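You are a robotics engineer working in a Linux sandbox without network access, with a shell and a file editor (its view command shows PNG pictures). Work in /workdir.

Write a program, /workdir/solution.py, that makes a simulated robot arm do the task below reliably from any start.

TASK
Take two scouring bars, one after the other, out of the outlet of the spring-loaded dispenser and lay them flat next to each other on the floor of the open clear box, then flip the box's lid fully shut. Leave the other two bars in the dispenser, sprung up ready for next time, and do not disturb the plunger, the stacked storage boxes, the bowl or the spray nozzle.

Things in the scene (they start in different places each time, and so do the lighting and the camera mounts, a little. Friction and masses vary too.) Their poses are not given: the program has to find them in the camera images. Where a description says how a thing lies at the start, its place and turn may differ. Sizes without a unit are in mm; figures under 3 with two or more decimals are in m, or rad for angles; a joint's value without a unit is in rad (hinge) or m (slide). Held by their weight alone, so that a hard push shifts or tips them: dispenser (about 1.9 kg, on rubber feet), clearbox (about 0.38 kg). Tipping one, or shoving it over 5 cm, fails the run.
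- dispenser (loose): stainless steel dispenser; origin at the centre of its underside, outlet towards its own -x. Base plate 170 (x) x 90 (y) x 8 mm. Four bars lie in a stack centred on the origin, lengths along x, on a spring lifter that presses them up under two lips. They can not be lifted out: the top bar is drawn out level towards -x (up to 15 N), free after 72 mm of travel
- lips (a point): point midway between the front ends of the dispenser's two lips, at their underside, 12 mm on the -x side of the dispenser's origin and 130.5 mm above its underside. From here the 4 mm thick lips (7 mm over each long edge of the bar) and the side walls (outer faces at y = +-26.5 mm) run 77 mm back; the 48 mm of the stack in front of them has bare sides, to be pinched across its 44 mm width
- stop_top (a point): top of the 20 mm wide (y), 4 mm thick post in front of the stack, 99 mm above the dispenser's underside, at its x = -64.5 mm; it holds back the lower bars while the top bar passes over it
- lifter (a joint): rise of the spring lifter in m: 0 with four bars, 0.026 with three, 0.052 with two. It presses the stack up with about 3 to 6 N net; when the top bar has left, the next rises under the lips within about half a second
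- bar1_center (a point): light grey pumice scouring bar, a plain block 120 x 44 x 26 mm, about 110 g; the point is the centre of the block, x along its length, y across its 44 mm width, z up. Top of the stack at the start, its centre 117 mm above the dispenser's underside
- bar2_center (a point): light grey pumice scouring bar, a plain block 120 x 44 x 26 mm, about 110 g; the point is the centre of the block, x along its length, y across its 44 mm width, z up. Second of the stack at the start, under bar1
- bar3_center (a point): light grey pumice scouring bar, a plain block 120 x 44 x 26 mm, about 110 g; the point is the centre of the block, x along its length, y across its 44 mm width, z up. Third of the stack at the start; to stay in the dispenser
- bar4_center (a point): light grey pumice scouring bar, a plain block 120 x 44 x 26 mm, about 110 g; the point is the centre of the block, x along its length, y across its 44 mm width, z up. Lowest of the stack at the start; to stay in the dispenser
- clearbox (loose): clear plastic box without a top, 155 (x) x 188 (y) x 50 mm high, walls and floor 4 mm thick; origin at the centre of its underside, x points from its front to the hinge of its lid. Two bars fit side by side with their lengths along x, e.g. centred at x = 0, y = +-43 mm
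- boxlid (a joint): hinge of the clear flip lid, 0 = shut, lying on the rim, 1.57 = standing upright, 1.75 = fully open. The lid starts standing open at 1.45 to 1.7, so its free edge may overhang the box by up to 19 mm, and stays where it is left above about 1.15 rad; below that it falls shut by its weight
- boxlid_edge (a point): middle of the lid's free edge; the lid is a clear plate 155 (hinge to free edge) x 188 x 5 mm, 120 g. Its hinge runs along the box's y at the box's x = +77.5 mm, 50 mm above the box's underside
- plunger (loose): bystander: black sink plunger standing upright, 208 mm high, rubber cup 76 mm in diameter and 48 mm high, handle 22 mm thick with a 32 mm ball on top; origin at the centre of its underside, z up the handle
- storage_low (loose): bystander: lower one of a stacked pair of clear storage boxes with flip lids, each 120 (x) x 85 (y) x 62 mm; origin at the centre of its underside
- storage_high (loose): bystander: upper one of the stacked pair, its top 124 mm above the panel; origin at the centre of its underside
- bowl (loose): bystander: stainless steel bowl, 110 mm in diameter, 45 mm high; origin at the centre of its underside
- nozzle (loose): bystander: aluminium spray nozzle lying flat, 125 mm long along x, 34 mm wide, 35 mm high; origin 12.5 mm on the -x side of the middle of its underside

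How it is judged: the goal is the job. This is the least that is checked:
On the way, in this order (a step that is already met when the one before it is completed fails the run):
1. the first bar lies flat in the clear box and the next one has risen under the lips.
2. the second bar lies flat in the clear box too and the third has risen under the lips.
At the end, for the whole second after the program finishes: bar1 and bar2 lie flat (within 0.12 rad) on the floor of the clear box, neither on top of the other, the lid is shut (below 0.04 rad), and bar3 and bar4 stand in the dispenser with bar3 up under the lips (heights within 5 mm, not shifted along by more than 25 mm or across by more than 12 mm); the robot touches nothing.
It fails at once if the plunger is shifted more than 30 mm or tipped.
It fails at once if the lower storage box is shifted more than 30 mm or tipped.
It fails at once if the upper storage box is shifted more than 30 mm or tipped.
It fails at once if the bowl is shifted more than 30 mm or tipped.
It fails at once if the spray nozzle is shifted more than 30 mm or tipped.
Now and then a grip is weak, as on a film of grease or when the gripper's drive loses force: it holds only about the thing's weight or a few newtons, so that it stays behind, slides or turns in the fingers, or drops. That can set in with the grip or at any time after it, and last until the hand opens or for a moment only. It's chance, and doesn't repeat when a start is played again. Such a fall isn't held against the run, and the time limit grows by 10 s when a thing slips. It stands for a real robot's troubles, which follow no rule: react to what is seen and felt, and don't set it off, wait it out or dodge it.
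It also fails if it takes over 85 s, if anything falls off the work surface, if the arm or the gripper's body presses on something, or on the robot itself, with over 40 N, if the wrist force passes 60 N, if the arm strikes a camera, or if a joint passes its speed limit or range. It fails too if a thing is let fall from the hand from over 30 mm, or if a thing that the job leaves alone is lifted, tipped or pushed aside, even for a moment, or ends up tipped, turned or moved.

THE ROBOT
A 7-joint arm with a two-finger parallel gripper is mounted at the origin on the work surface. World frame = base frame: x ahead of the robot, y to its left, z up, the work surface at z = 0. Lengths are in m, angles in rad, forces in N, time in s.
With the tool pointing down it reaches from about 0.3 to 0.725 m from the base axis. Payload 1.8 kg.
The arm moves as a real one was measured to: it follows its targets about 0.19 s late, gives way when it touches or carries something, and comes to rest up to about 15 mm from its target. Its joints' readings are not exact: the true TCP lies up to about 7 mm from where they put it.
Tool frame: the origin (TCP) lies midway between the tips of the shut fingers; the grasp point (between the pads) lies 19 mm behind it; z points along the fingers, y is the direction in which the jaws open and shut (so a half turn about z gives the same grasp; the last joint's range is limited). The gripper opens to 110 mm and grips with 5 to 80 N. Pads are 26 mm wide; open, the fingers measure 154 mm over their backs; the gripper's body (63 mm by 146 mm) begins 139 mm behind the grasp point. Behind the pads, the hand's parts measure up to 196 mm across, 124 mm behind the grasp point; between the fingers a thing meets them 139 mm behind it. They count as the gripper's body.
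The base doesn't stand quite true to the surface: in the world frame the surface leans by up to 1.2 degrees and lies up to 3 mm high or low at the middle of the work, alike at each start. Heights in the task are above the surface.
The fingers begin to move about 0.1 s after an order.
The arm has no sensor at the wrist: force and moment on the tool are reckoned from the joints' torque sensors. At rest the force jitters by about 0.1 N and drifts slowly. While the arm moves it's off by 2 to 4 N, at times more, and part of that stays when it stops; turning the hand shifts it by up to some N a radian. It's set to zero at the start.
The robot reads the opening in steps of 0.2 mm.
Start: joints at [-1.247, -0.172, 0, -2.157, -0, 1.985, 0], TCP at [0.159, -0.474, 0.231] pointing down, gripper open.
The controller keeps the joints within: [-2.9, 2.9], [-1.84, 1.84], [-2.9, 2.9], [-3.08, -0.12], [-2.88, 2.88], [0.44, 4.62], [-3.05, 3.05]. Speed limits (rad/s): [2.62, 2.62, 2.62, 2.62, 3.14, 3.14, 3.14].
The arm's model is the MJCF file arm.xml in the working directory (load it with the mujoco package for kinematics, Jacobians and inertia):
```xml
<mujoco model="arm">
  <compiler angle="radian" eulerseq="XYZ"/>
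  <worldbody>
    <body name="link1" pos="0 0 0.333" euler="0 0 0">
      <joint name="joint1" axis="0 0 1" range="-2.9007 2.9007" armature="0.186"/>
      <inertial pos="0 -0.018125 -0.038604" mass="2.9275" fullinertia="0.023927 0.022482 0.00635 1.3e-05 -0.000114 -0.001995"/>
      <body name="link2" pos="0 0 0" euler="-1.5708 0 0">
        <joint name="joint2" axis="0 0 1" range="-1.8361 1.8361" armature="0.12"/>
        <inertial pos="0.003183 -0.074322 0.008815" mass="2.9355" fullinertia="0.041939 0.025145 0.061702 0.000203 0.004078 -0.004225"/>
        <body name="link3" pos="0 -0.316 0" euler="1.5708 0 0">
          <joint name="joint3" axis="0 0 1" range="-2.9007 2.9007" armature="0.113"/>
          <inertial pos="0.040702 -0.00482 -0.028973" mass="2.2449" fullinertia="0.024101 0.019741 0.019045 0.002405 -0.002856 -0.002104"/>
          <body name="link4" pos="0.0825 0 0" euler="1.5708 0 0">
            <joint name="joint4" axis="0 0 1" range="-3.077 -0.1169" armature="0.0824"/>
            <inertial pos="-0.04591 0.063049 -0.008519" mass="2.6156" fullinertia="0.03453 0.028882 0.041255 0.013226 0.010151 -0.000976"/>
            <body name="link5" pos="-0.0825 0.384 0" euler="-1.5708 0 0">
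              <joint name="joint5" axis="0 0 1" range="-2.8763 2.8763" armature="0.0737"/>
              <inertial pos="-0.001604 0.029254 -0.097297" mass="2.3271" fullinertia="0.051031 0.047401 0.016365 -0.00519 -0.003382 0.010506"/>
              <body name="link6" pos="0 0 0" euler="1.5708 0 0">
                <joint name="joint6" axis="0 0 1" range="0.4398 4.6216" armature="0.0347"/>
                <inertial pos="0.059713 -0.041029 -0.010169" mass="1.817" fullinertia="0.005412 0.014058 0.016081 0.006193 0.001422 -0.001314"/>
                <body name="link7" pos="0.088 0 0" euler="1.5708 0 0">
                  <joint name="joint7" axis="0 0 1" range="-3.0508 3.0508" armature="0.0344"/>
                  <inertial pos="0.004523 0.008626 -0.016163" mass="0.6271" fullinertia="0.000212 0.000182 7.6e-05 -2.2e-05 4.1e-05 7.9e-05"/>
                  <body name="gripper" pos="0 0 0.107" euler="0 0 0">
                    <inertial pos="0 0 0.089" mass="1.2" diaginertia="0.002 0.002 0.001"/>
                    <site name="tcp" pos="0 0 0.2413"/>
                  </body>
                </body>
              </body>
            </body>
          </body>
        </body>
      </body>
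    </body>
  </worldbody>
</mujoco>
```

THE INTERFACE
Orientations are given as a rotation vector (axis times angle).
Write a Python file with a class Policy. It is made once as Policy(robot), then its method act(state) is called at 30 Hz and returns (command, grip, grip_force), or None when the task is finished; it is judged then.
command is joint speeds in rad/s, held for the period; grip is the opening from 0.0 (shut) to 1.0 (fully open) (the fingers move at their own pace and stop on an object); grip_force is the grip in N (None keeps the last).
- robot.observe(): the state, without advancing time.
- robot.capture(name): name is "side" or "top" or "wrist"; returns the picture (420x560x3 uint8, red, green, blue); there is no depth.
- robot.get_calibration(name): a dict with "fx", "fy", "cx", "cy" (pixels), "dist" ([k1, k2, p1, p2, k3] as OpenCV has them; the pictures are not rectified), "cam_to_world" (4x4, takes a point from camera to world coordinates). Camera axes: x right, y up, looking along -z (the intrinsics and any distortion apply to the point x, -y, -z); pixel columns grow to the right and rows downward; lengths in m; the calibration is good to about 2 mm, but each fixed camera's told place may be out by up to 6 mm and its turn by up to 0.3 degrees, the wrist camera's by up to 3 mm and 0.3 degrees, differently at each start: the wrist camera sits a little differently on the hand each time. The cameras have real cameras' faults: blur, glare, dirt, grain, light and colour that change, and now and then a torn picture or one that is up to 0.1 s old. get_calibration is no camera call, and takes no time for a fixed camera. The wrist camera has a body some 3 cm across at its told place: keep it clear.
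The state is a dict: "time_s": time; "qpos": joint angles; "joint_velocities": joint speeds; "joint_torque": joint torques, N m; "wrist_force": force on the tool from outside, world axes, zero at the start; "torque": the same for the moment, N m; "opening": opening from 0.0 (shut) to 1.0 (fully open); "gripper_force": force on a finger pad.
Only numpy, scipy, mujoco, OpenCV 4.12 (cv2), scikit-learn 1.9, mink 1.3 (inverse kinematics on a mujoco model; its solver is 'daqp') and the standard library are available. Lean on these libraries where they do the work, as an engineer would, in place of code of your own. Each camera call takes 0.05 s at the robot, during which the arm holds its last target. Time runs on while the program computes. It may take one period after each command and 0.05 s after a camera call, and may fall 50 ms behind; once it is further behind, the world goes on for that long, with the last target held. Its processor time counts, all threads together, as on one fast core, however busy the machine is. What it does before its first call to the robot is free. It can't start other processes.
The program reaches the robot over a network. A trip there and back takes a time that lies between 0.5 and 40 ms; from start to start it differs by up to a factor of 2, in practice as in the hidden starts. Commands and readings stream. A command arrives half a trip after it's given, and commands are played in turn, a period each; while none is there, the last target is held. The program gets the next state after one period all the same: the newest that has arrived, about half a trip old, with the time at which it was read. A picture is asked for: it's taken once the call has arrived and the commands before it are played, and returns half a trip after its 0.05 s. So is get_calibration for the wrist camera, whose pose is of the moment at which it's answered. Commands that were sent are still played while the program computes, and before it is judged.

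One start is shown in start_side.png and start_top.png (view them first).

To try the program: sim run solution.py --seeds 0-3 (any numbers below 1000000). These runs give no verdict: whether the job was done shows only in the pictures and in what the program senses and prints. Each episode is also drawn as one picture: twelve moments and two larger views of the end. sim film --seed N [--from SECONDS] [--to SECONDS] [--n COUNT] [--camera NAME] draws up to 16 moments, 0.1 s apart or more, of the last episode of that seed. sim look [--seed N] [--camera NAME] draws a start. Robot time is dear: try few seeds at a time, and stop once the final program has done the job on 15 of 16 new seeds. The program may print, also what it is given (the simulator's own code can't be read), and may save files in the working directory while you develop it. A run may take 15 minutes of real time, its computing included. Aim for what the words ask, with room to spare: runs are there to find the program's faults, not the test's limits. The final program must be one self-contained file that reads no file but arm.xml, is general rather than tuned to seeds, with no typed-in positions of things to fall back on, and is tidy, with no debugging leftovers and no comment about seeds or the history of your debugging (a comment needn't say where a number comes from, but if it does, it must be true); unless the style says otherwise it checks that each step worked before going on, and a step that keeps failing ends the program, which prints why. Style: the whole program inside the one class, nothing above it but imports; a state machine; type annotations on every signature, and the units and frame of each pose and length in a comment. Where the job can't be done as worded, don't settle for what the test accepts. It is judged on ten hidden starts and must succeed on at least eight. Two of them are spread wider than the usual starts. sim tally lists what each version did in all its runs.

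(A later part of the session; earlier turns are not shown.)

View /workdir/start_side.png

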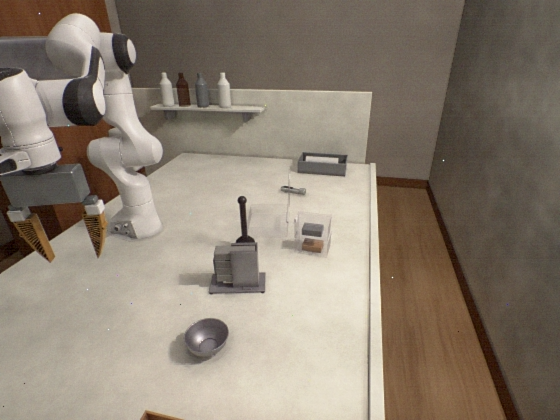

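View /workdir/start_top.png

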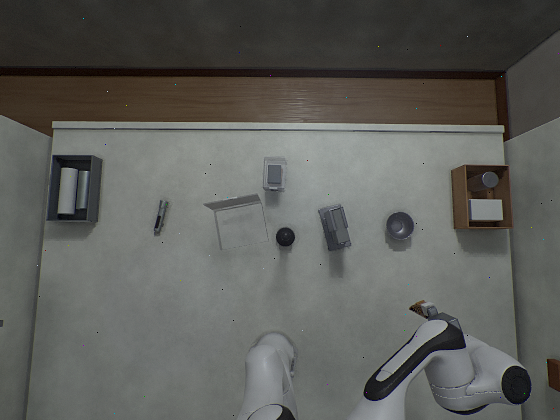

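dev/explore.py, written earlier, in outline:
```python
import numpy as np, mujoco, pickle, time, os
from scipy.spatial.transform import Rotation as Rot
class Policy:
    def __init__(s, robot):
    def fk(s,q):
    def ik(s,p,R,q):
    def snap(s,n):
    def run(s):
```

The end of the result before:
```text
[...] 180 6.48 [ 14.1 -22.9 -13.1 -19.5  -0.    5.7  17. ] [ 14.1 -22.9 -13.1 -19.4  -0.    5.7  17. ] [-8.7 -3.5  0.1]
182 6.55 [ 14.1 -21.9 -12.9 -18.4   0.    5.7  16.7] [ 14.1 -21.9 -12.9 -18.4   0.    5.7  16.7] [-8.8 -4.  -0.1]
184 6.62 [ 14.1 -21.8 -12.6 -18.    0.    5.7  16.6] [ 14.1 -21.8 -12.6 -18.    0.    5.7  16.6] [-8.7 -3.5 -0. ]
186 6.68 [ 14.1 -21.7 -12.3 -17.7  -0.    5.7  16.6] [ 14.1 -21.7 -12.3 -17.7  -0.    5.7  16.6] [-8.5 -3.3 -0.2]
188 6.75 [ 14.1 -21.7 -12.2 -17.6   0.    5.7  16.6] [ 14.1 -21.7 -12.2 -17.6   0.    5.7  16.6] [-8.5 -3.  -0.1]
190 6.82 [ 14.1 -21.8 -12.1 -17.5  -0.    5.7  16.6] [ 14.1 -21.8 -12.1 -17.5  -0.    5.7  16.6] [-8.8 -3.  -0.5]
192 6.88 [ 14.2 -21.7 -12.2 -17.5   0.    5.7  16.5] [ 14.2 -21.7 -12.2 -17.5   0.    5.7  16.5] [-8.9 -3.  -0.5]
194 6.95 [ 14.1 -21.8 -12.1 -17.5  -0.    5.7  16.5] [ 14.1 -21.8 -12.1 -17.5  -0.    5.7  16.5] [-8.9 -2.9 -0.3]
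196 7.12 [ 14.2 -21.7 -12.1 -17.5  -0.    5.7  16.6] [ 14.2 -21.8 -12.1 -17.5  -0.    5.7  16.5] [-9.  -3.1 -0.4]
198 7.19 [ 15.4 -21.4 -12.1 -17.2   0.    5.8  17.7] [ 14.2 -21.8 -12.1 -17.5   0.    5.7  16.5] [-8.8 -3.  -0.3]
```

```bash
cd /workdir; cat > dev/ident.py <<'E'
import numpy as np,pickle,glob,sys,mujoco
from scipy.optimize import least_squares
sys.path.insert(0,'dev'); import explore
np.set_printoptions(precision=2,suppress=True,linewidth=170)
P,L=pickle.load(open(sorted(glob.glob('data/ex*'))[0],'rb'))
class R:
    def capture(s,n):return None
    def get_calibration(s,n):return P[2]['c']
    def observe(s):return L[0]
p=explore.Policy(R()); q=L[0]['qpos'].copy(); Q=[]
for i,st in enumerate(L[:-1]):
    Q.append(q.copy()); q=q+p.act(st)[0]/30
for i in list(range(0,260,6)):
    p.fk(L[i]['qpos']); J=np.zeros((6,7)); mujoco.mj_jacBody(p.m,p.d,J[:3],J[3:],8)
    K=np.diag([40,30,50,25,35,25,10])+J.T@np.diag([750]*3+[15]*3)@J
    print(i,K@(Q[max(i-6,0)]-L[i]['qpos']),L[i]['joint_velocities'])
E
python dev/ident.py | tail -44; python -c "
import cv2
a=cv2.imread('start_side.png')[130:280,0:150]; cv2.imwrite('m.png',cv2.resize(a,None,fx=6,fy=6,interpolation=cv2.INTER_CUBIC))"
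```

View /workdir/m.png

```text
0 [0. 0. 0. 0. 0. 0. 0.] [-0.   -0.   -0.    0.    0.    0.01  0.  ]
6 [ 0.   -0.    0.01  0.    0.   -0.    0.  ] [-0. -0.  0.  0.  0.  0.  0.]
12 [ 0.62 -0.76  0.42  0.77 -0.01  0.01 -0.21] [ 0.02 -0.    0.01  0.   -0.    0.   -0.1 ]
18 [ 1.5  -3.42  1.02  3.12 -0.01 -0.23 -0.48] [ 0.15 -0.01  0.01  0.12 -0.   -0.11 -0.36]
24 [ 1.74 -4.89  1.06  4.07 -0.05 -0.37 -0.77] [ 0.24 -0.07  0.01  0.22  0.   -0.28 -0.56]
30 [ 1.48 -4.4   0.67  3.68 -0.1  -0.5  -1.  ] [ 0.27 -0.1   0.    0.23  0.   -0.32 -0.62]
36 [ 1.06 -3.36  0.23  2.99 -0.13 -0.59 -1.08] [ 0.22 -0.08  0.    0.19  0.   -0.26 -0.53]
42 [ 0.64 -2.5  -0.16  2.37 -0.14 -0.62 -0.97] [ 0.12 -0.04 -0.    0.11  0.   -0.14 -0.31]
48 [ 0.33 -2.13 -0.45  1.97 -0.12 -0.61 -0.71] [ 0.01 -0.   -0.    0.03  0.   -0.03 -0.1 ]
54 [ 0.23 -2.14 -0.55  1.99 -0.09 -0.55 -0.48] [-0.    0.    0.   -0.    0.   -0.   -0.02]
60 [ 0.19 -2.15 -0.59  2.01 -0.08 -0.53 -0.43] [-0. -0. -0.  0. -0. -0. -0.]
66 [ 0.19 -2.16 -0.59  2.01 -0.08 -0.53 -0.42] [-0. -0.  0. -0.  0. -0.  0.]
72 [ 0.18 -2.16 -0.6   2.01 -0.08 -0.53 -0.41] [ 0.   -0.    0.    0.    0.   -0.   -0.01]
78 [ 1.33 -2.03  0.42  1.55  0.08 -0.59 -0.39] [ 0.16 -0.   -0.   -0.    0.    0.    0.  ]
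84 [ 2.92 -1.64  1.82 -0.16  0.34 -0.76 -0.23] [ 0.47  0.   -0.01 -0.02 -0.    0.   -0.  ]
90 [ 3.35 -2.6   2.08 -0.99  0.45 -0.54  0.08] [ 0.69 -0.01  0.02 -0.1   0.    0.    0.08]
96 [ 2.45 -3.69  0.91 -0.99  0.31 -0.    0.1 ] [ 0.73 -0.06  0.02 -0.15 -0.    0.05  0.14]
102 [ 1.01 -3.61 -0.56 -1.08  0.1   0.15  0.08] [ 0.57 -0.08 -0.   -0.16 -0.    0.06  0.1 ]
108 [ 0.   -3.04 -1.45 -0.87 -0.02  0.29  0.13] [ 0.27 -0.07 -0.   -0.1   0.    0.04  0.03]
114 [-0.33 -2.51 -1.75 -0.54 -0.04  0.38  0.21] [ 0.02 -0.03 -0.   -0.03 -0.    0.01 -0.  ]
120 [ 0.14 -2.32 -1.14 -0.41  0.02  0.39  0.17] [-0.   -0.01 -0.01 -0.   -0.    0.   -0.  ]
126 [ 0.35 -2.35 -0.86 -0.38  0.05  0.38  0.16] [ 0.  0. -0. -0.  0.  0.  0.]
132 [ 0.35 -2.36 -0.86 -0.36  0.05  0.38  0.16] [ 0. -0.  0.  0.  0. -0.  0.]
138 [ 0.41 -2.38 -0.8  -0.36  0.06  0.38  0.16] [ 0.01  0.    0.   -0.   -0.   -0.    0.  ]
144 [ 1.71 -2.73  0.32 -0.41  0.27  0.31  0.32] [ 0.15 -0.03  0.   -0.03  0.   -0.    0.14]
150 [ 2.7  -3.38  1.18 -0.61  0.42  0.1   0.43] [ 0.4  -0.1  -0.   -0.09  0.   -0.    0.39]
156 [ 2.44 -3.81  0.94 -0.94  0.41 -0.17  0.5 ] [ 0.56 -0.15  0.   -0.14 -0.    0.    0.54]
162 [ 1.69 -3.77  0.27 -1.18  0.32 -0.37  0.53] [ 0.55 -0.17  0.   -0.16  0.    0.    0.54]
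168 [ 0.94 -3.28 -0.4  -1.17  0.22 -0.42  0.51] [ 0.39 -0.15 -0.   -0.14 -0.   -0.    0.39]
174 [ 0.39 -2.6  -0.87 -0.9   0.14 -0.32  0.46] [ 0.17 -0.09 -0.   -0.08 -0.   -0.    0.17]
180 [ 0.28 -2.12 -0.96 -0.56  0.11 -0.17  0.39] [ 0.   -0.02 -0.01 -0.02 -0.   -0.    0.01]
186 [ 0.43 -2.13 -0.76 -0.35  0.13 -0.11  0.37] [-0.  0. -0. -0.  0.  0. -0.]
192 [ 0.46 -2.16 -0.72 -0.3   0.13 -0.1   0.37] [-0.  0. -0.  0. -0.  0. -0.]
198 [ 0.46 -2.17 -0.72 -0.3   0.13 -0.09  0.37] [ 0.  0. -0.  0.  0. -0. -0.]
204 [ 0.64 -2.13 -0.56 -0.28  0.15 -0.08  0.36] [ 0.01  0.   -0.    0.   -0.   -0.    0.02]
210 [ 1.91 -1.56  0.53  0.16  0.34  0.14  0.39] [0.19 0.   0.   0.   0.   0.   0.2 ]
216 [ 2.66 -0.12  1.17  1.37  0.46  0.69  0.45] [0.43 0.02 0.   0.01 0.   0.03 0.42]
222 [2.64 0.87 1.16 2.41 0.47 0.96 0.51] [0.55 0.14 0.   0.11 0.   0.03 0.55]
228 [2.2  0.88 0.79 2.7  0.41 0.96 0.53] [ 0.53  0.17 -0.    0.15  0.    0.02  0.52]
234 [1.36 0.39 0.07 2.77 0.28 0.94 0.51] [0.36 0.13 0.   0.11 0.   0.01 0.36]
240 [ 0.51 -0.1  -0.66  2.65  0.15  0.9   0.45] [ 0.14  0.06  0.    0.06  0.   -0.    0.14]
246 [ 0.36 -0.32 -0.78  2.37  0.12  0.8   0.39] [-0.    0.01 -0.01  0.01  0.    0.    0.01]
252 [ 0.51 -0.24 -0.58  2.19  0.13  0.75  0.37] [ 0.  0. -0.  0. -0. -0.  0.]
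258 [ 0.52 -0.22 -0.56  2.17  0.13  0.75  0.37] [-0. -0. -0.  0. -0.  0. -0.]
```

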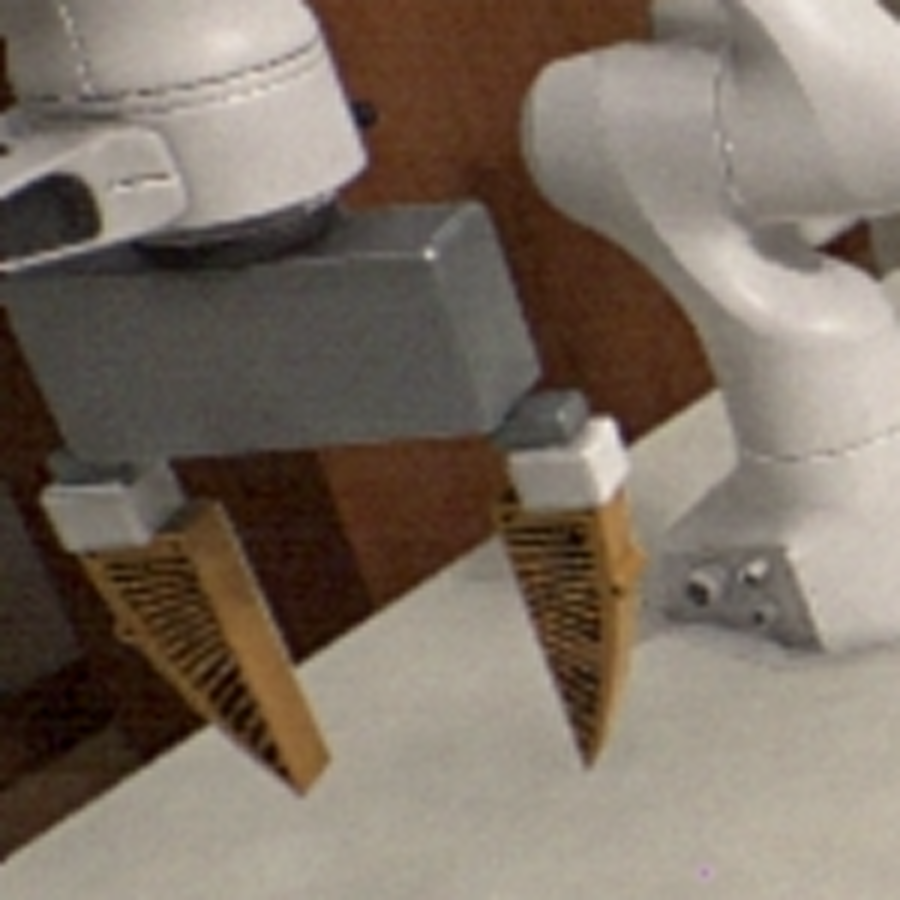

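```bash
cd /workdir; cat > dev/top.txt <<'E'
class Policy:
    """Moves two scouring bars from the dispenser into the clear box and shuts its lid."""

    Steps = Generator[tuple[np.ndarray, float, float], None, Any]
    PERIOD = 1 / 30
    LAG = 6
    STROKE = 0.11
    DOWN = np.diag([1.0, -1.0, -1.0])
    HINGE = np.array([0.0775, 0.0, 0.05])
    CELL = 0.003
    FRICTION = np.array([0.010, 0.009, 0.008, 0.014, 0.010, 0.016, 0.012])

    def __init__(self, robot: Any) -> None:
        cv2.setNumThreads(1)
        self.robot = robot
        self.random = np.random.default_rng(0)
        self.grid = np.meshgrid(np.arange(0.09, 0.86, self.CELL), np.arange(-0.66, 0.66, self.CELL), indexing="ij")
        model = mujoco.MjModel.from_xml_path("arm.xml")
        self.planned, self.sensed = mink.Configuration(model), mink.Configuration(model)
        self.reach = mink.FrameTask("tcp", "site", position_cost=1.0, orientation_cost=0.5)
        self.posture = mink.PostureTask(model, cost=np.array([0, 0, 0.05, 0, 0, 0, 0]), gain=0.1)
        self.posture.set_target(np.zeros(7))
        self.limits = [mink.ConfigurationLimit(model, min_distance_from_limits=0.06)]
        self.D, self.B, self.U = self.make_dispenser(True), self.make_box(), self.make_plunger()
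        self.bar = self.make_shape(self.block((-.06,.06),(-.022,.022),(-.013,.013)), 0.012, [((-.06,-.022,-.013),(.06,.022,.013))])
        self.gap, self.squeeze = 0.11, 60.0
        self.steps = None

    def act(self, state):
        self.state = state
        if self.steps is None:
            self.target = np.array(state["qpos"])
            self.trim = np.zeros(7)
            self.history = deque([self.target.copy()] * (self.LAG + 1), self.LAG + 1)
            self.planned.update(self.target)
            self.goal = self.hand()
            self.steps = self.run()
        return next(self.steps, None)

    def hand(self):
        self.sensed.update(np.array(self.state["qpos"]))
        tcp = self.sensed.get_transform_frame_to_world("tcp", "site").as_matrix()
        return np.r_[tcp[:3, 3], Rotation.from_matrix(tcp[:3, :3] @ self.DOWN).as_euler("ZYX")]

    def tick(self, goal):
        self.goal = goal
        turn = mink.SO3.from_matrix(self.turn_of(goal) @ self.DOWN)
        self.reach.set_target(mink.SE3.from_rotation_and_translation(turn, goal[:3]))
        for _ in range(2):
            speed = mink.solve_ik(self.planned, [self.reach, self.posture], 1.0, "daqp", 1e-5, limits=self.limits)
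            self.planned.integrate_inplace(speed, 1.0)
        joints = self.planned.q
        speed = (joints - self.history[-1]) / self.PERIOD
        self.history.append(joints)
        error = self.history[0] - self.state["qpos"]
        self.trim = np.clip(self.trim + self.PERIOD * (3.0 * np.clip(error, -0.01, 0.01)), -0.05, 0.05)
        self.push = getattr(self,'push',np.zeros(7))
        self.push += np.clip(np.abs(speed) * self.PERIOD / 0.002, 0, 0.3) * (np.sign(speed) * self.FRICTION - self.push)
        wanted = joints + self.trim + self.push + 0.8 * error
        command = np.clip((wanted - self.target) / self.PERIOD, -1.8, 1.8)
        self.target = self.target + command * self.PERIOD
        return command, self.gap / self.STROKE, self.squeeze

    def wait(self, seconds):
        for _ in range(round(seconds / self.PERIOD)):
            yield self.tick(self.goal)

    def move(self, legs, stop=None, settle=0.3):
        path = [self.goal]
        for pose, speed in legs:
            change = pose - path[-1]
            seconds = max(np.linalg.norm(change[:3]) / speed, np.abs(change[3:]).max() / 0.9)
            path += list(np.linspace(path[-1], pose, int(seconds / self.PERIOD) + 2)[1:])
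        path = np.pad(path, ((6, 6), (0, 0)), "edge")
        window = np.hanning(15)[1:-1]
        path = ndimage.convolve1d(path, window / window.sum(), axis=0, mode="nearest")
        for pose in [*path, *[path[-1]] * round(settle / self.PERIOD)]:
            if stop and stop():
                return False
            yield self.tick(pose)
        return True

    def look(self, name, count=3):
        pictures = [self.robot.capture(name) for _ in range(count)]
        return self.make_view(pictures, self.robot.get_calibration(name), name == "wrist")

    def at(self, thing, x, y, z, pitch=0.0):
        return np.r_[thing[:3] + Rotation.from_euler("z", thing[3]).apply([x, y, z]), thing[3], pitch, 0.0]

    def find(self, shape, yaws, spread, views):
        fits = []
        for guess in self.search(shape, np.array([0, 0, 0, 0, 0, 0, 1.57]), yaws, views, 3):
            each = [self.fit(shape, guess, spread, [view], (1.5, 0.8)) for view in views]
            fits.append((each[-1][0], sum(score for _, score in each)))
            print('   ', each)
        return max(fits, key=lambda fit: fit[1])[0]

    def run(self):
        np.set_printoptions(precision=4, suppress=True, linewidth=200)
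        top = self.look("top")
        yield from self.move([(np.array([0.45, 0, 0.42, 0, 0, 0]), 0.35)], settle=0.4)
        wide = self.look("wrist")
        yaws = np.arange(-0.78, 0.79, 0.065)
        d = self.find(self.D, yaws, [.005,.005,0,.04,0,0,0], [top, wide])
        b = self.find(self.B, yaws, [.005,.005,0,.04,0,0,.08], [top, wide])
        u = self.find(self.U, np.zeros(1), [.005,.005,0,0,0,0,0], [top, wide])
        print(self.state['time_s'], d, b, u)
        yield from self.move([(self.at(b, -0.045, 0.0, 0.26), 0.3)], settle=0.5)
        v = self.look("wrist")
        b, s = self.fit(self.B, b, [.006,.006,.003,.03,0,0,.06], [v]); print('box', b, s)
        for n, y in enumerate((0.038, -0.038)):
            self.gap = 0.072
            yield from self.move([(self.at(d, -0.065, 0.0, 0.26), 0.3), (self.at(d, -0.065, 0.0, 0.175), 0.2)], settle=0.6)
            v = self.look("wrist")
            d, s = self.fit(self.D, d, [.005,.005,.004,.03,0,0,0], [v]); print('disp', d, s)
            yield from self.move([(self.at(d, -0.036, 0.0, 0.15), 0.1), (self.at(d, -0.036, 0.0, 0.110), 0.07)], settle=0.5)
            v = self.look("wrist", 1)
            self.gap = 0.0
            yield from self.wait(0.9)
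            print(self.state['time_s'], 'grip', self.state['opening']*.11, self.hand()-self.goal)
            v = self.look("wrist", 1)
            f0 = self.state['wrist_force']
            ok = yield from self.move([(self.at(d, -0.118, 0.0, 0.110), 0.06)], stop=lambda: np.linalg.norm(self.state['wrist_force']-f0) > 22)
            if not ok: print('jam'); return
            v = self.look("wrist", 1)
            yield from self.move([(self.at(d, -0.118, 0.0, 0.15), 0.08), (self.at(d, -0.118, 0.0, 0.25), 0.25)])
            v = self.look("wrist", 1)
            yield from self.move([(self.at(b, -0.075, y, 0.25), 0.3),(self.at(b, -0.075, y, 0.11), 0.2), (self.at(b, -0.038, y, 0.075), 0.1)], settle=0.4)
            v = self.look("wrist", 1)
            f0 = self.state['wrist_force']
            ok = yield from self.move([(self.at(b, -0.038, y, 0.025), 0.08), (self.at(b, -0.038, y, 0.002), 0.025)], stop=lambda: self.state['wrist_force'][2]-f0[2] > 6)
            print(self.state['time_s'], 'down', ok, self.hand(), self.state['opening']*.11)
            self.goal = self.goal + np.r_[0,0,self.hand()[2]-self.goal[2],0,0,0]
            self.gap = 0.056
            yield from self.wait(0.6)
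            yield from self.move([(self.at(b, -0.040, y, 0.07), 0.12), (self.at(b, -0.07, y, 0.10), 0.2), (self.at(b, -0.06, y, 0.26), 0.25)])
            v = self.look("wrist")
        self.gap = 0.0
        e = 0.0775 - 0.155*np.cos(b[6])
        yield from self.move([(self.at(b, e+0.05, 0, 0.26, -0.35), 0.25), (self.at(b, e+0.05, 0, 0.172, -0.35), 0.15), (self.at(b, 0.05, 0, 0.172, -0.35), 0.1),
                              (self.at(b, -0.005, 0, 0.155, -0.35), 0.1), (self.at(b, -0.045, 0, 0.26), 0.2)], settle=0.5)
        v = self.look("wrist")
        for a in (0, .3, 1.5): print(self.fit(self.B, np.r_[b[:6], a], [.003,.003,0,.02,0,0,.1], [v]))

E
sed -i 's/^import itertools/from collections import deque/; s/^import mujoco/import mink\nimport mujoco/' dev/head.txt
cat > dev/wrap.txt <<'E'


import pickle as _pk, time as _tm
_P = Policy
class _R:
    def __init__(s, r, p): s.r = r; s.p = p; s.pics = []; s.buf = []
    def observe(s): return s.r.observe()
    def capture(s, n):
        im = s.r.capture(n); s.buf.append(im); return im
    def get_calibration(s, n):
        c = s.r.get_calibration(n); s.pics.append(dict(n=n, ims=s.buf, c=c, st=s.p.state, hand=s.p.hand(), stage=str(getattr(s.p,'stage','')))); s.buf = []; return c
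class Policy(_P):
    def __init__(s, robot):
        _P.__init__(s, _R(robot, s)); s.log = []; s.fits = []
        np.set_printoptions(precision=4, suppress=True, linewidth=200)
    def dump(s):
        f = f'data/run_{_tm.time():.3f}.pkl'
        if not hasattr(s, 'fn'): s.fn = f; print('FILE', f)
        _pk.dump((s.robot.pics, s.log), open(s.fn, 'wb'))
    def act(s, st):
        try: out = _P.act(s, st)
        except Exception:
            s.dump(); raise
        s.log.append(dict(st, goal=s.goal.copy(), hand=s.hand(), ref=s.history[0].copy(), target=s.target.copy(), gap=s.gap, stage=str(getattr(s,'stage',''))))
        if out is None or len(s.log) % 450 == 0: s.dump()
        return out
E
cat > dev/go.sh <<'E'
#!/bin/bash
# usage: go.sh program seeds tag
cd /workdir; cat $1 dev/wrap.txt $EXTRA > dev/dbg.py
sim run dev/dbg.py --seeds $2 > dev/out_$3.txt 2>&1
awk -v t=$3 '/^seed [0-9]+:/{s=$2; gsub(":","",s)} /FILE/{system("mv " $2 " data/" t "_" s ".pkl")}' dev/out_$3.txt
grep -v FILE dev/out_$3.txt
E
chmod +x dev/go.sh; cat dev/head.txt dev/top.txt dev/vision.txt > dev/a.py; dev/go.sh dev/a.py 0-1 a
```

```text
seed 0: stopped at 19.47 s: the force at the wrist passed 60 N (19.47 s, 0.93 s of it while the program computed)
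  peaks (forces smoothed over 0.04 s; joint_speed as a share of its limit): {'wrist_N': 60.33, 'joint_speed': 0.39}
  printed:
        [(array([ 0.4649,  0.1277,  0.    , -0.3135,  0.    ,  0.    ,  1.57  ]), 0.41102635860443115), (array([ 0.4671,  0.1186,  0.    , -0.2972,  0.    ,  0.    ,  1.57  ]), 1.2285645008087158)]
        [(array([ 0.4647,  0.1278,  0.    , -0.3123,  0.    ,  0.    ,  1.57  ]), 0.4101654887199402), (array([ 0.4675,  0.1177,  0.    , -0.3003,  0.    ,  0.    ,  1.57  ]), 1.1634372472763062)]
        [(array([0.6465, 0.0337, 0.    , 0.0714, 0.    , 0.    , 1.57  ]), 0.16523274779319763), (array([0.6636, 0.0222, 0.    , 0.081 , 0.    , 0.    , 1.57  ]), 0.49408605694770813)]
        [(array([ 0.5855, -0.2591,  0.    ,  0.1275,  0.    ,  0.    ,  1.5246]), 0.9086778163909912), (array([ 0.5833, -0.2703,  0.    ,  0.1188,  0.    ,  0.    ,  1.527 ]), 1.293708324432373)]
        [(array([ 0.5774, -0.2569,  0.    ,  0.1433,  0.    ,  0.    ,  1.5676]), 0.819750964641571), (array([ 0.5823, -0.2689,  0.    ,  0.1179,  0.    ,  0.    ,  1.53  ]), 1.2468581199645996)]
        [(array([ 0.5854, -0.2593,  0.    ,  0.1268,  0.    ,  0.    ,  1.5302]), 0.9032428860664368), (array([ 0.5829, -0.2706,  0.    ,  0.118 ,  0.    ,  0.    ,  1.53  ]), 1.279801845550537)]
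        [(array([0.4494, 0.0025, 0.    , 0.    , 0.    , 0.    , 1.57  ]), 0.7340265512466431), (array([ 0.4516, -0.0042,  0.    ,  0.    ,  0.    ,  0.    ,  1.57  ]), 1.5130354166030884)]
        [(array([0.5305, 0.431 , 0.    , 0.    , 0.    , 0.    , 1.57  ]), 0.36149197816848755), (array([0.5353, 0.4217, 0.    , 0.    , 0.    , 0.    , 1.57  ]), 0.5697110295295715)]
        [(array([0.554 , 0.4364, 0.    , 0.    , 0.    , 0.    , 1.57  ]), 0.36140480637550354), (array([0.5564, 0.4189, 0.    , 0.    , 0.    , 0.    , 1.57  ]), 0.5650100111961365)]
    2.8083 [ 0.4671  0.1186  0.     -0.2972  0.      0.      1.57  ] [ 0.5833 -0.2703  0.      0.1188  0.      0.      1.527 ] [ 0.4516 -0.0042  0.      0.      0.      0.      1.57  ]
    box [ 0.5736 -0.272  -0.0013  0.0997  0.      0.      1.5116] 1.1668426990509033
    disp [ 0.4629  0.1183  0.0026 -0.2997  0.      0.      1.57  ] 1.2466379404067993
    12.4333 grip 0.041436651583710404 [ 0.0016  0.0002 -0.0016  0.0008 -0.0042  0.0024]
seed 1: stopped at 18.40 s: the force at the wrist passed 60 N (18.4 s, 0.87 s of it while the program computed)
  peaks (forces smoothed over 0.04 s; joint_speed as a share of its limit): {'wrist_N': 60.03, 'joint_speed': 0.36}
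  printed:
        [(array([ 0.5648, -0.1187,  0.    ,  0.2864,  0.    ,  0.    ,  1.57  ]), 0.5439225435256958), (array([ 0.5719, -0.14  ,  0.    ,  0.2506,  0.    ,  0.    ,  1.57  ]), 1.0321861505508423)]
        [(array([ 0.5647, -0.1186,  0.    ,  0.2889,  0.    ,  0.    ,  1.57  ]), 0.5477547645568848), (array([ 0.569 , -0.1092,  0.    ,  0.2545,  0.    ,  0.    ,  1.57  ]), 0.38181358575820923)]
        [(array([ 0.5759, -0.1548,  0.    ,  0.2346,  0.    ,  0.    ,  1.57  ]), 0.14693571627140045), (array([ 0.5721, -0.1403,  0.    ,  0.2502,  0.    ,  0.    ,  1.57  ]), 1.0270195007324219)]
        [(array([ 0.4355,  0.1374,  0.    , -0.0469,  0.    ,  0.    ,  1.6157]), 0.8668254017829895), (array([ 0.447 ,  0.1237,  0.    , -0.0755,  0.    ,  0.    ,  1.6057]), 1.2241263389587402)]
        [(array([ 0.465 ,  0.1394,  0.    , -0.0395,  0.    ,  0.    ,  1.4293]), 0.7289586067199707), (array([ 0.4472,  0.1236,  0.    , -0.0764,  0.    ,  0.    ,  1.605 ]), 1.209218978881836)]
        [(array([ 0.4363,  0.1433,  0.    , -0.054 ,  0.    ,  0.    ,  1.6137]), 0.8288416862487793), (array([ 0.4486,  0.1417,  0.    , -0.0784,  0.    ,  0.    ,  1.6057]), 0.7569466829299927)]
        [(array([ 0.4386, -0.0283,  0.    ,  0.    ,  0.    ,  0.    ,  1.57  ]), 1.1354084014892578), (array([ 0.4443, -0.0415,  0.    ,  0.    ,  0.    ,  0.    ,  1.57  ]), 1.3434861898422241)]
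        [(array([ 0.5369, -0.4884,  0.    ,  0.    ,  0.    ,  0.    ,  1.57  ]), 0.41539058089256287), (array([ 0.5372, -0.5082,  0.    ,  0.    ,  0.    ,  0.    ,  1.57  ]), 0.38563698530197144)]
        [(array([ 0.439 , -0.0275,  0.    ,  0.    ,  0.    ,  0.    ,  1.57  ]), 1.128075361251831), (array([ 0.4445, -0.043 ,  0.    ,  0.    ,  0.    ,  0.    ,  1.57  ]), 1.3411953449249268)]
    2.75 [ 0.5719 -0.14    0.      0.2506  0.      0.      1.57  ] [ 0.447   0.1237  0.     -0.0755  0.      0.      1.6057] [ 0.4443 -0.0415  0.      0.      0.      0.      1.57  ]
    box [ 0.4461  0.1255  0.0003 -0.0714  0.      0.      1.6044] 1.2026047706604004
    disp [ 0.5717 -0.1391  0.0038  0.261   0.      0.      1.57  ] 1.2594879865646362
    11.4333 grip 0.041436651583710404 [ 0.0011  0.0002 -0.0015 -0.0006 -0.0031 -0.0019]
seed 0 drawn, picture: /workdir/pics/film_16_0.png
seed 1 drawn, picture: /workdir/pics/film_16_1.png
2 run
```

View /workdir/pics/film_16_1.png

```bash
cd /workdir; cat > dev/lg.py <<'E'
import pickle,sys,numpy as np,cv2
np.set_printoptions(precision=1,suppress=True,linewidth=200,floatmode='fixed')
P,L=pickle.load(open(f'data/{sys.argv[1]}.pkl','rb')); a,b,k=map(float,sys.argv[2:5])
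for i in range(6,len(L),int(k)):
    s=L[i]
    if a<=s['time_s']<=b: print(f"{s['time_s']:.2f}",s['stage'][-8:],s['hand'][:3]*1e3,'err',(s['hand']-L[i-6]['goal'])*1e3,'F',s['wrist_force'],f"{s['opening']*110:.1f} {s['gripper_force']:.0f}")
E
cat > dev/pics.py <<'E'
import pickle,sys,numpy as np,cv2
P,L=pickle.load(open(f'data/{sys.argv[1]}.pkl','rb'))
idx=[int(i) for i in sys.argv[2].split(',')] if len(sys.argv)>2 else range(len(P))
c=[]
for i in idx:
    im=P[i]['ims'][-1][...,::-1].copy(); cv2.putText(im,f"{i} {P[i]['st']['time_s']:.1f} {P[i]['stage']}",(5,410),0,.6,(0,0,255),2); c.append(im)
n=3 if len(c)<=9 else 4
while len(c)%n: c.append(c[0]*0)
m=np.vstack([np.hstack(c[i:i+n]) for i in range(0,len(c),n)])
cv2.imwrite('m.png',m if n==3 else cv2.resize(m,None,fx=.8,fy=.8,interpolation=cv2.INTER_AREA))
E
python dev/lg.py a_1 0 20 5; python dev/pics.py a_1
```

View /workdir/m.png

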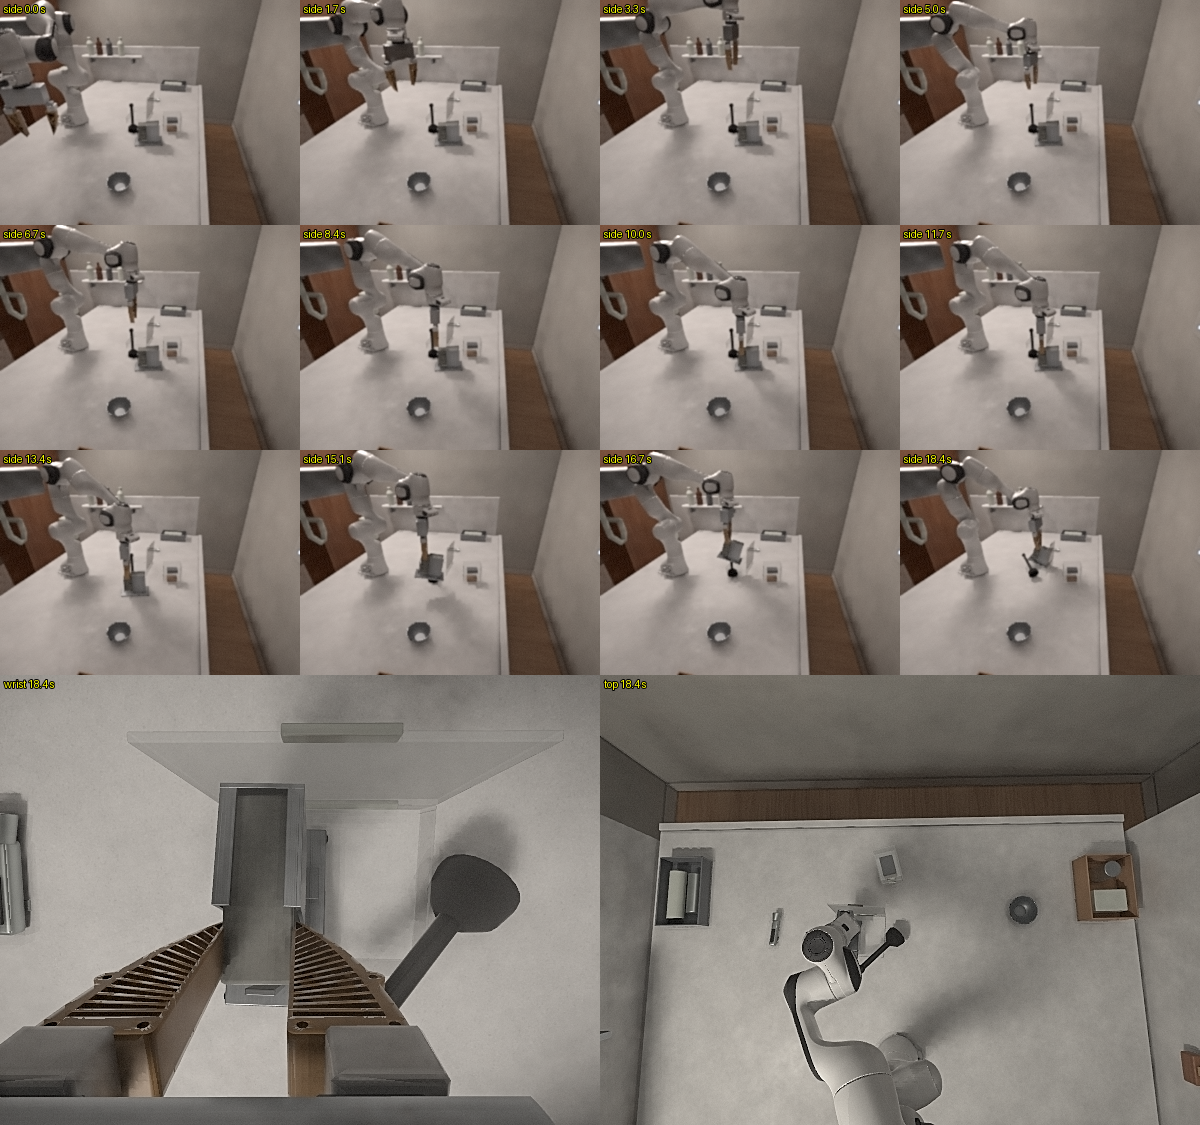

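```text
0.42  [ 159.1 -473.9  229.6] err [ 0.0 -0.0  0.0  0.0 -0.0 -0.0] F [-0.2  0.4 -0.1] 109.9 0
0.58  [ 162.4 -469.9  228.0] err [-0.1 -1.5 -3.8 -2.8  6.6 -0.3] F [-0.2 -0.7 -0.7] 109.9 0
0.75  [ 179.1 -447.7  231.5] err [ -3.1 -11.3 -13.2 -18.0  23.8   0.1] F [-0.8 -0.9 -2.8] 109.9 0
0.92  [ 211.8 -400.8  253.1] err [  1.4 -10.6 -10.1 -16.6  25.5  -1.4] F [ 0.5  0.4 -0.4] 109.9 0
1.08  [ 242.6 -342.2  280.3] err [ 3.7  1.6 -1.5 -4.4 13.1 -5.8] F [2.8 2.2 1.4] 109.9 0
1.25  [ 265.1 -296.6  300.3] err [ -2.4   0.7  -0.2 -14.1  -3.0  -7.6] F [1.3 2.3 0.8] 109.9 0
1.42  [ 292.4 -257.1  317.6] err [ -3.6  -6.2  -1.6 -16.5 -14.6  -5.5] F [ 1.4  2.7 -0.5] 109.9 0
1.58  [ 321.2 -207.1  334.7] err [-3.4 -2.7 -3.2  4.4 -5.4 -3.7] F [ 2.7  3.3 -0.7] 109.9 0
1.75  [ 347.4 -157.2  351.8] err [-5.6  0.7 -4.8  1.8 -2.2 -3.5] F [ 2.0  4.0 -0.8] 109.9 0
1.92  [ 373.2 -112.2  370.1] err [-8.3 -0.7 -5.1 -4.0 -4.3 -1.5] F [1.6 4.3 0.2] 109.9 0
2.08  [400.5 -66.5 388.6] err [-9.6 -1.5 -5.3 -1.9 -2.5  0.7] F [ 1.7  5.9 -0.7] 109.9 0
2.25  [427.5 -19.2 405.0] err [-9.4  2.2 -6.4  3.0  2.4  0.7] F [3.3 8.4 0.2] 109.9 0
2.42  [446.0  10.4 414.7] err [-3.2 11.6 -4.8 18.1 10.9  0.5] F [2.4 8.4 1.3] 109.9 0
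2.58  [451.7   9.5 416.6] err [ 1.7  9.5 -3.4 16.0 18.9  2.2] F [ 3.0  7.5 -0.5] 109.9 0
2.75  [451.2   1.1 417.8] err [ 1.2  1.1 -2.2  9.6 17.0  4.9] F [ 2.6  5.8 -1.2] 109.9 0
3.89  [450.6   5.3 420.9] err [ 0.6  5.3  0.9 19.7 10.3  2.1] F [2.2 7.4 0.2] 109.9 0
4.06  [449.3   5.2 417.9] err [-0.0  3.4  0.2 16.6 14.6  2.1] F [ 2.2  6.6 -0.0] 109.9 0
4.22  [448.7  12.0 404.2] err [ 5.8 -6.9  8.1  7.2  7.7  1.8] F [3.2 4.5 1.7] 109.9 0
4.39  [440.3  43.7 370.2] err [ 8.6 -4.7 11.1 11.2  6.5 -0.6] F [3.2 4.1 1.0] 109.9 0
4.56  [422.5  85.7 324.1] err [ 2.2  7.0  3.2 19.1 11.4 -6.4] F [ 2.4  7.4 -0.7] 109.9 0
4.72  [408.4 112.1 285.8] err [-0.8  4.0  1.9 13.8  6.3 -6.4] F [ 1.6  7.0 -1.0] 109.9 0
4.89  [400.8 124.4 259.9] err [-2.0 -0.8 -2.4  2.4  4.9 -4.4] F [ 1.8  6.2 -0.5] 109.9 0
5.06  [397.5 129.7 250.9] err [-4.6  2.6 -9.1 -1.7  6.8 -2.3] F [ 1.8  6.6 -0.4] 109.9 0
5.22  [399.6 129.7 254.3] err [-2.5  2.6 -5.7 -3.9 -0.9  2.3] F [2.7 6.9 0.0] 109.9 0
5.73  [401.6 128.8 257.7] err [-0.5  1.8 -2.3 -7.6 -7.2  6.8] F [1.5 5.8 0.3] 109.9 0
5.90  [401.6 128.8 257.7] err [-0.5  1.7 -2.3 -7.8 -7.2  6.8] F [1.3 6.2 0.4] 93.0 0
6.07  [404.5 122.8 258.9] err [  0.3   1.3  -1.1 -10.2  -9.6   7.5] F [ 2.3  7.9 -0.7] 72.6 0
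6.23  [417.5  97.8 264.7] err [  1.5   7.7   4.7 -15.5 -21.1   9.6] F [1.8 8.7 0.6] 72.0 0
6.40  [433.6  49.1 265.5] err [  0.5   4.3   5.5 -19.7 -21.6   5.8] F [1.5 7.3 0.6] 72.0 0
6.57  [447.5  -4.2 261.9] err [ -2.8  -3.4   1.9 -18.7 -10.5   2.3] F [ 2.1  5.9 -0.4] 72.0 0
6.73  [463.8 -46.7 261.7] err [ -3.8  -0.2   1.7 -13.5  -7.2   0.9] F [ 1.3  6.9 -0.2] 72.0 0
6.90  [481.3 -87.3 262.8] err [-3.5  4.8  2.8 -5.8 -8.4 -2.3] F [ 2.6  8.2 -0.4] 72.0 0
7.07  [ 495.0 -134.3  259.6] err [-6.0  0.7  1.6 -6.2 -3.3 -1.5] F [0.8 5.9 1.2] 72.0 0
7.23  [ 504.0 -167.3  244.5] err [ -4.5 -12.4   4.9  -1.5   7.0   4.6] F [2.1 5.3 2.2] 72.0 0
7.40  [ 510.3 -166.2  208.7] err [  1.4 -10.1   0.9  13.4  18.4  11.9] F [2.8 7.3 0.2] 72.0 0
7.57  [ 509.9 -154.1  173.6] err [ 0.9  2.0 -8.1 31.9 21.4 13.8] F [ 1.9  9.2 -1.3] 72.0 0
7.73  [ 506.8 -155.9  163.7] err [ -2.1   0.2 -11.4  23.0  19.2  12.3] F [2.4 8.2 0.1] 72.0 0
7.90  [ 507.9 -161.1  168.1] err [-1.1 -5.0 -6.9 14.1  9.5  6.1] F [ 1.5  6.8 -0.3] 72.0 0
8.07  [ 509.3 -160.3  171.6] err [ 0.3 -4.2 -3.4 16.4  4.1  2.6] F [1.1 7.7 0.9] 72.0 0
8.56  [ 510.2 -157.0  171.5] err [ 1.3 -0.9 -3.5 15.4  4.2  2.6] F [0.9 6.8 0.3] 72.0 0
8.72  [ 510.2 -157.0  171.5] err [ 1.3 -0.9 -3.5 15.2  4.2  2.6] F [0.9 7.0 0.3] 72.0 0
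8.89  [ 512.1 -155.1  173.4] err [ 1.6  0.6 -0.5 12.0  1.0  0.6] F [0.4 7.1 0.3] 72.0 0
9.06  [ 520.2 -148.1  177.1] err [  0.9   5.2   9.9   7.2 -10.5  -6.3] F [1.7 7.8 1.3] 72.0 0
9.22  [ 528.5 -143.9  170.2] err [ -2.5   6.1  12.6   5.6 -13.2  -7.7] F [1.4 8.9 1.1] 72.0 0
9.39  [ 535.2 -145.3  149.2] err [-1.4  3.2  2.2  3.9 -2.4 -1.2] F [1.8 7.5 0.2] 72.0 0
9.56  [ 535.4 -145.4  128.8] err [-1.5  3.0 -7.2  3.5 12.6  7.7] F [ 2.0  7.3 -0.6] 72.0 0
9.72  [ 539.1 -146.6  124.4] err [ 2.1  1.8 -0.5  2.5  5.6  3.6] F [1.3 7.9 1.3] 72.0 0
9.89  [ 539.4 -147.8  120.5] err [ 2.5  0.7  4.4  0.8 -1.2 -0.6] F [ 1.1  7.9 -0.2] 72.0 0
10.06  [ 534.9 -147.0  112.3] err [-2.1  1.4 -1.5 -0.0  3.0  1.7] F [2.0 7.9 0.2] 72.0 0
10.22  [ 534.8 -147.0  109.8] err [-2.1  1.4 -4.0  0.0  3.2  1.9] F [ 2.0  7.0 -0.2] 72.0 0
10.39  [ 536.5 -147.4  110.8] err [-0.5  1.0 -3.0 -0.0 -0.2 -0.1] F [1.5 7.3 0.4] 72.0 0
10.67  [ 538.1 -148.1  112.2] err [ 1.1  0.3 -1.6 -0.3 -3.0 -1.8] F [ 2.0  8.1 -0.2] 71.5 0
10.83  [ 538.0 -148.2  112.3] err [ 1.1  0.2 -1.5 -0.5 -3.0 -1.8] F [ 2.8  7.9 -0.7] 41.4 60
11.00  [ 538.0 -148.2  112.2] err [ 1.1  0.2 -1.5 -0.6 -3.0 -1.8] F [ 2.9  7.9 -0.6] 41.4 60
11.17  [ 538.0 -148.2  112.3] err [ 1.1  0.2 -1.5 -0.5 -3.0 -1.8] F [ 3.0  7.9 -0.8] 41.4 60
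11.33  [ 538.0 -148.2  112.3] err [ 1.1  0.2 -1.5 -0.5 -3.0 -1.8] F [ 2.8  8.0 -1.0] 41.4 60
11.61  [ 538.1 -148.2  112.3] err [ 1.1  0.2 -1.5 -0.6 -3.1 -1.9] F [ 2.7  8.0 -1.3] 41.4 60
11.78  [ 538.1 -148.3  112.3] err [ 1.2  0.2 -1.5 -0.6 -3.1 -1.9] F [ 2.6  8.6 -2.6] 41.4 60
11.94  [ 538.1 -148.8  112.5] err [ 3.1  0.2 -1.3 -1.5 -3.4 -2.1] F [ 4.7 11.3 -6.6] 41.4 60
12.11  [ 536.8 -150.8  112.6] err [ 9.3  0.1 -1.2 -3.6 -3.4 -1.4] F [ 7.0 12.2 -9.9] 41.4 60
12.28  [ 528.9 -155.8  112.5] err [10.8 -2.4 -1.3 -5.6 -1.0  0.0] F [ 7.6 10.9 -8.8] 41.4 60
12.44  [ 514.9 -162.3  112.3] err [ 6.2 -6.3 -1.4 -8.7 -0.1  0.6] F [ 6.2  8.1 -9.1] 41.4 60
12.61  [ 502.9 -164.6  112.2] err [ 3.6 -6.1 -1.6 -8.8 -0.6  0.2] F [  6.3   7.7 -10.4] 41.4 60
12.78  [ 495.1 -164.1  112.0] err [ 5.3 -3.1 -1.7 -6.3 -2.0 -0.6] F [  6.9   7.2 -11.6] 41.4 60
12.94  [ 486.1 -164.4  111.9] err [ 5.7 -0.8 -1.9 -2.3 -0.8  0.1] F [  7.6   8.8 -10.7] 41.4 60
13.11  [ 473.8 -166.4  111.8] err [ 2.9 -0.3 -2.0 -0.3  2.2  2.2] F [  7.0   8.3 -10.9] 41.4 60
13.28  [ 462.1 -169.0  111.6] err [ 0.0 -0.6 -2.2 -0.8  3.5  3.2] F [ 7.4  9.0 -9.9] 41.4 60
13.44  [ 455.5 -170.0  111.5] err [-2.4 -0.5 -2.3 -1.5  2.5  2.5] F [ 7.0  8.5 -9.9] 41.4 60
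13.61  [ 454.8 -170.0  111.5] err [-2.9 -0.5 -2.3 -1.6  1.4  1.8] F [ 7.4  8.0 -9.6] 41.4 60
13.88  [ 454.8 -170.0  111.5] err [-3.0 -0.5 -2.3 -1.6  1.4  1.8] F [ 7.3  8.1 -9.8] 41.4 60
14.05  [ 454.8 -170.1  111.6] err [-2.9 -0.5 -2.3 -1.6  1.3  1.7] F [  7.4   8.1 -11.0] 41.4 60
14.22  [ 454.6 -170.0  112.0] err [-3.1 -0.4 -6.0 -1.5  2.4  2.5] F [  6.6   7.3 -17.9] 41.4 60
14.38  [ 451.6 -168.8  116.1] err [ -6.1   0.7 -13.7  -1.3  14.3  10.9] F [  2.9   6.9 -21.4] 41.4 60
14.55  [ 448.9 -167.8  129.1] err [ -8.8   1.8 -14.2  -0.4  23.8  17.8] F [  2.8   7.3 -24.3] 41.4 60
14.72  [ 444.1 -166.8  146.7] err [-13.6   2.8 -17.8   1.5  33.5  21.8] F [  1.2   6.7 -25.4] 41.4 60
14.88  [ 445.2 -167.3  177.0] err [-12.5   2.3 -23.0   1.9  30.7  19.0] F [  1.1   7.7 -26.5] 41.4 60
15.05  [ 450.4 -169.0  223.0] err [ -7.3   0.6 -13.1   2.0  16.7   8.7] F [  2.1   7.7 -22.1] 41.4 60
15.22  [ 451.4 -169.2  259.2] err [-6.4  0.4  6.4  2.1  3.0 -1.3] F [  2.4   7.3 -18.2] 41.4 60
15.38  [ 449.3 -168.2  261.1] err [-8.4  1.4  7.3  2.6  7.2  1.5] F [  2.7   6.5 -21.0] 41.4 60
15.66  [ 444.0 -166.1  240.8] err [-13.7   3.5 -13.0   3.5  41.7  26.1] F [  1.6   7.5 -25.1] 41.4 60
15.82  [ 446.8 -166.0  242.0] err [-10.8   3.2 -11.8   5.9  35.0  21.3] F [  0.8   6.5 -24.5] 41.4 60
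15.99  [ 452.4 -156.1  248.7] err [-1.5 -2.0 -5.0 12.1 20.6 10.1] F [  2.2   3.0 -22.5] 41.4 60
16.16  [ 450.9 -122.3  251.0] err [  7.5 -10.8  -2.2  13.9  16.0   4.8] F [  6.8   4.9 -24.8] 41.4 60
16.32  [434.4 -64.9 244.8] err [ 3.0 -1.6 -7.9 19.0 27.4  3.5] F [  2.6   6.8 -23.2] 41.4 60
16.49  [411.6  -8.0 237.8] err [ -7.8   6.9 -14.4  24.2  36.6   1.2] F [  1.1   9.7 -23.9] 41.4 60
16.66  [397.8  35.0 238.0] err [ -9.7   1.6 -13.7  15.4  30.5  -0.9] F [  1.0   6.4 -23.5] 41.4 60
16.82  [391.6  75.1 243.1] err [-3.9 -6.6 -8.0  2.1 16.8 -1.1] F [  3.6   4.6 -22.5] 41.4 60
16.99  [381.1 125.6 245.4] err [-2.6 -4.0 -5.1  3.8  7.4  0.9] F [  3.7   5.9 -22.7] 41.4 60
17.16  [368.4 171.9 242.1] err [-7.1  9.0  2.4  9.5 -0.5  4.1] F [  1.3  10.6 -18.2] 41.4 60
```

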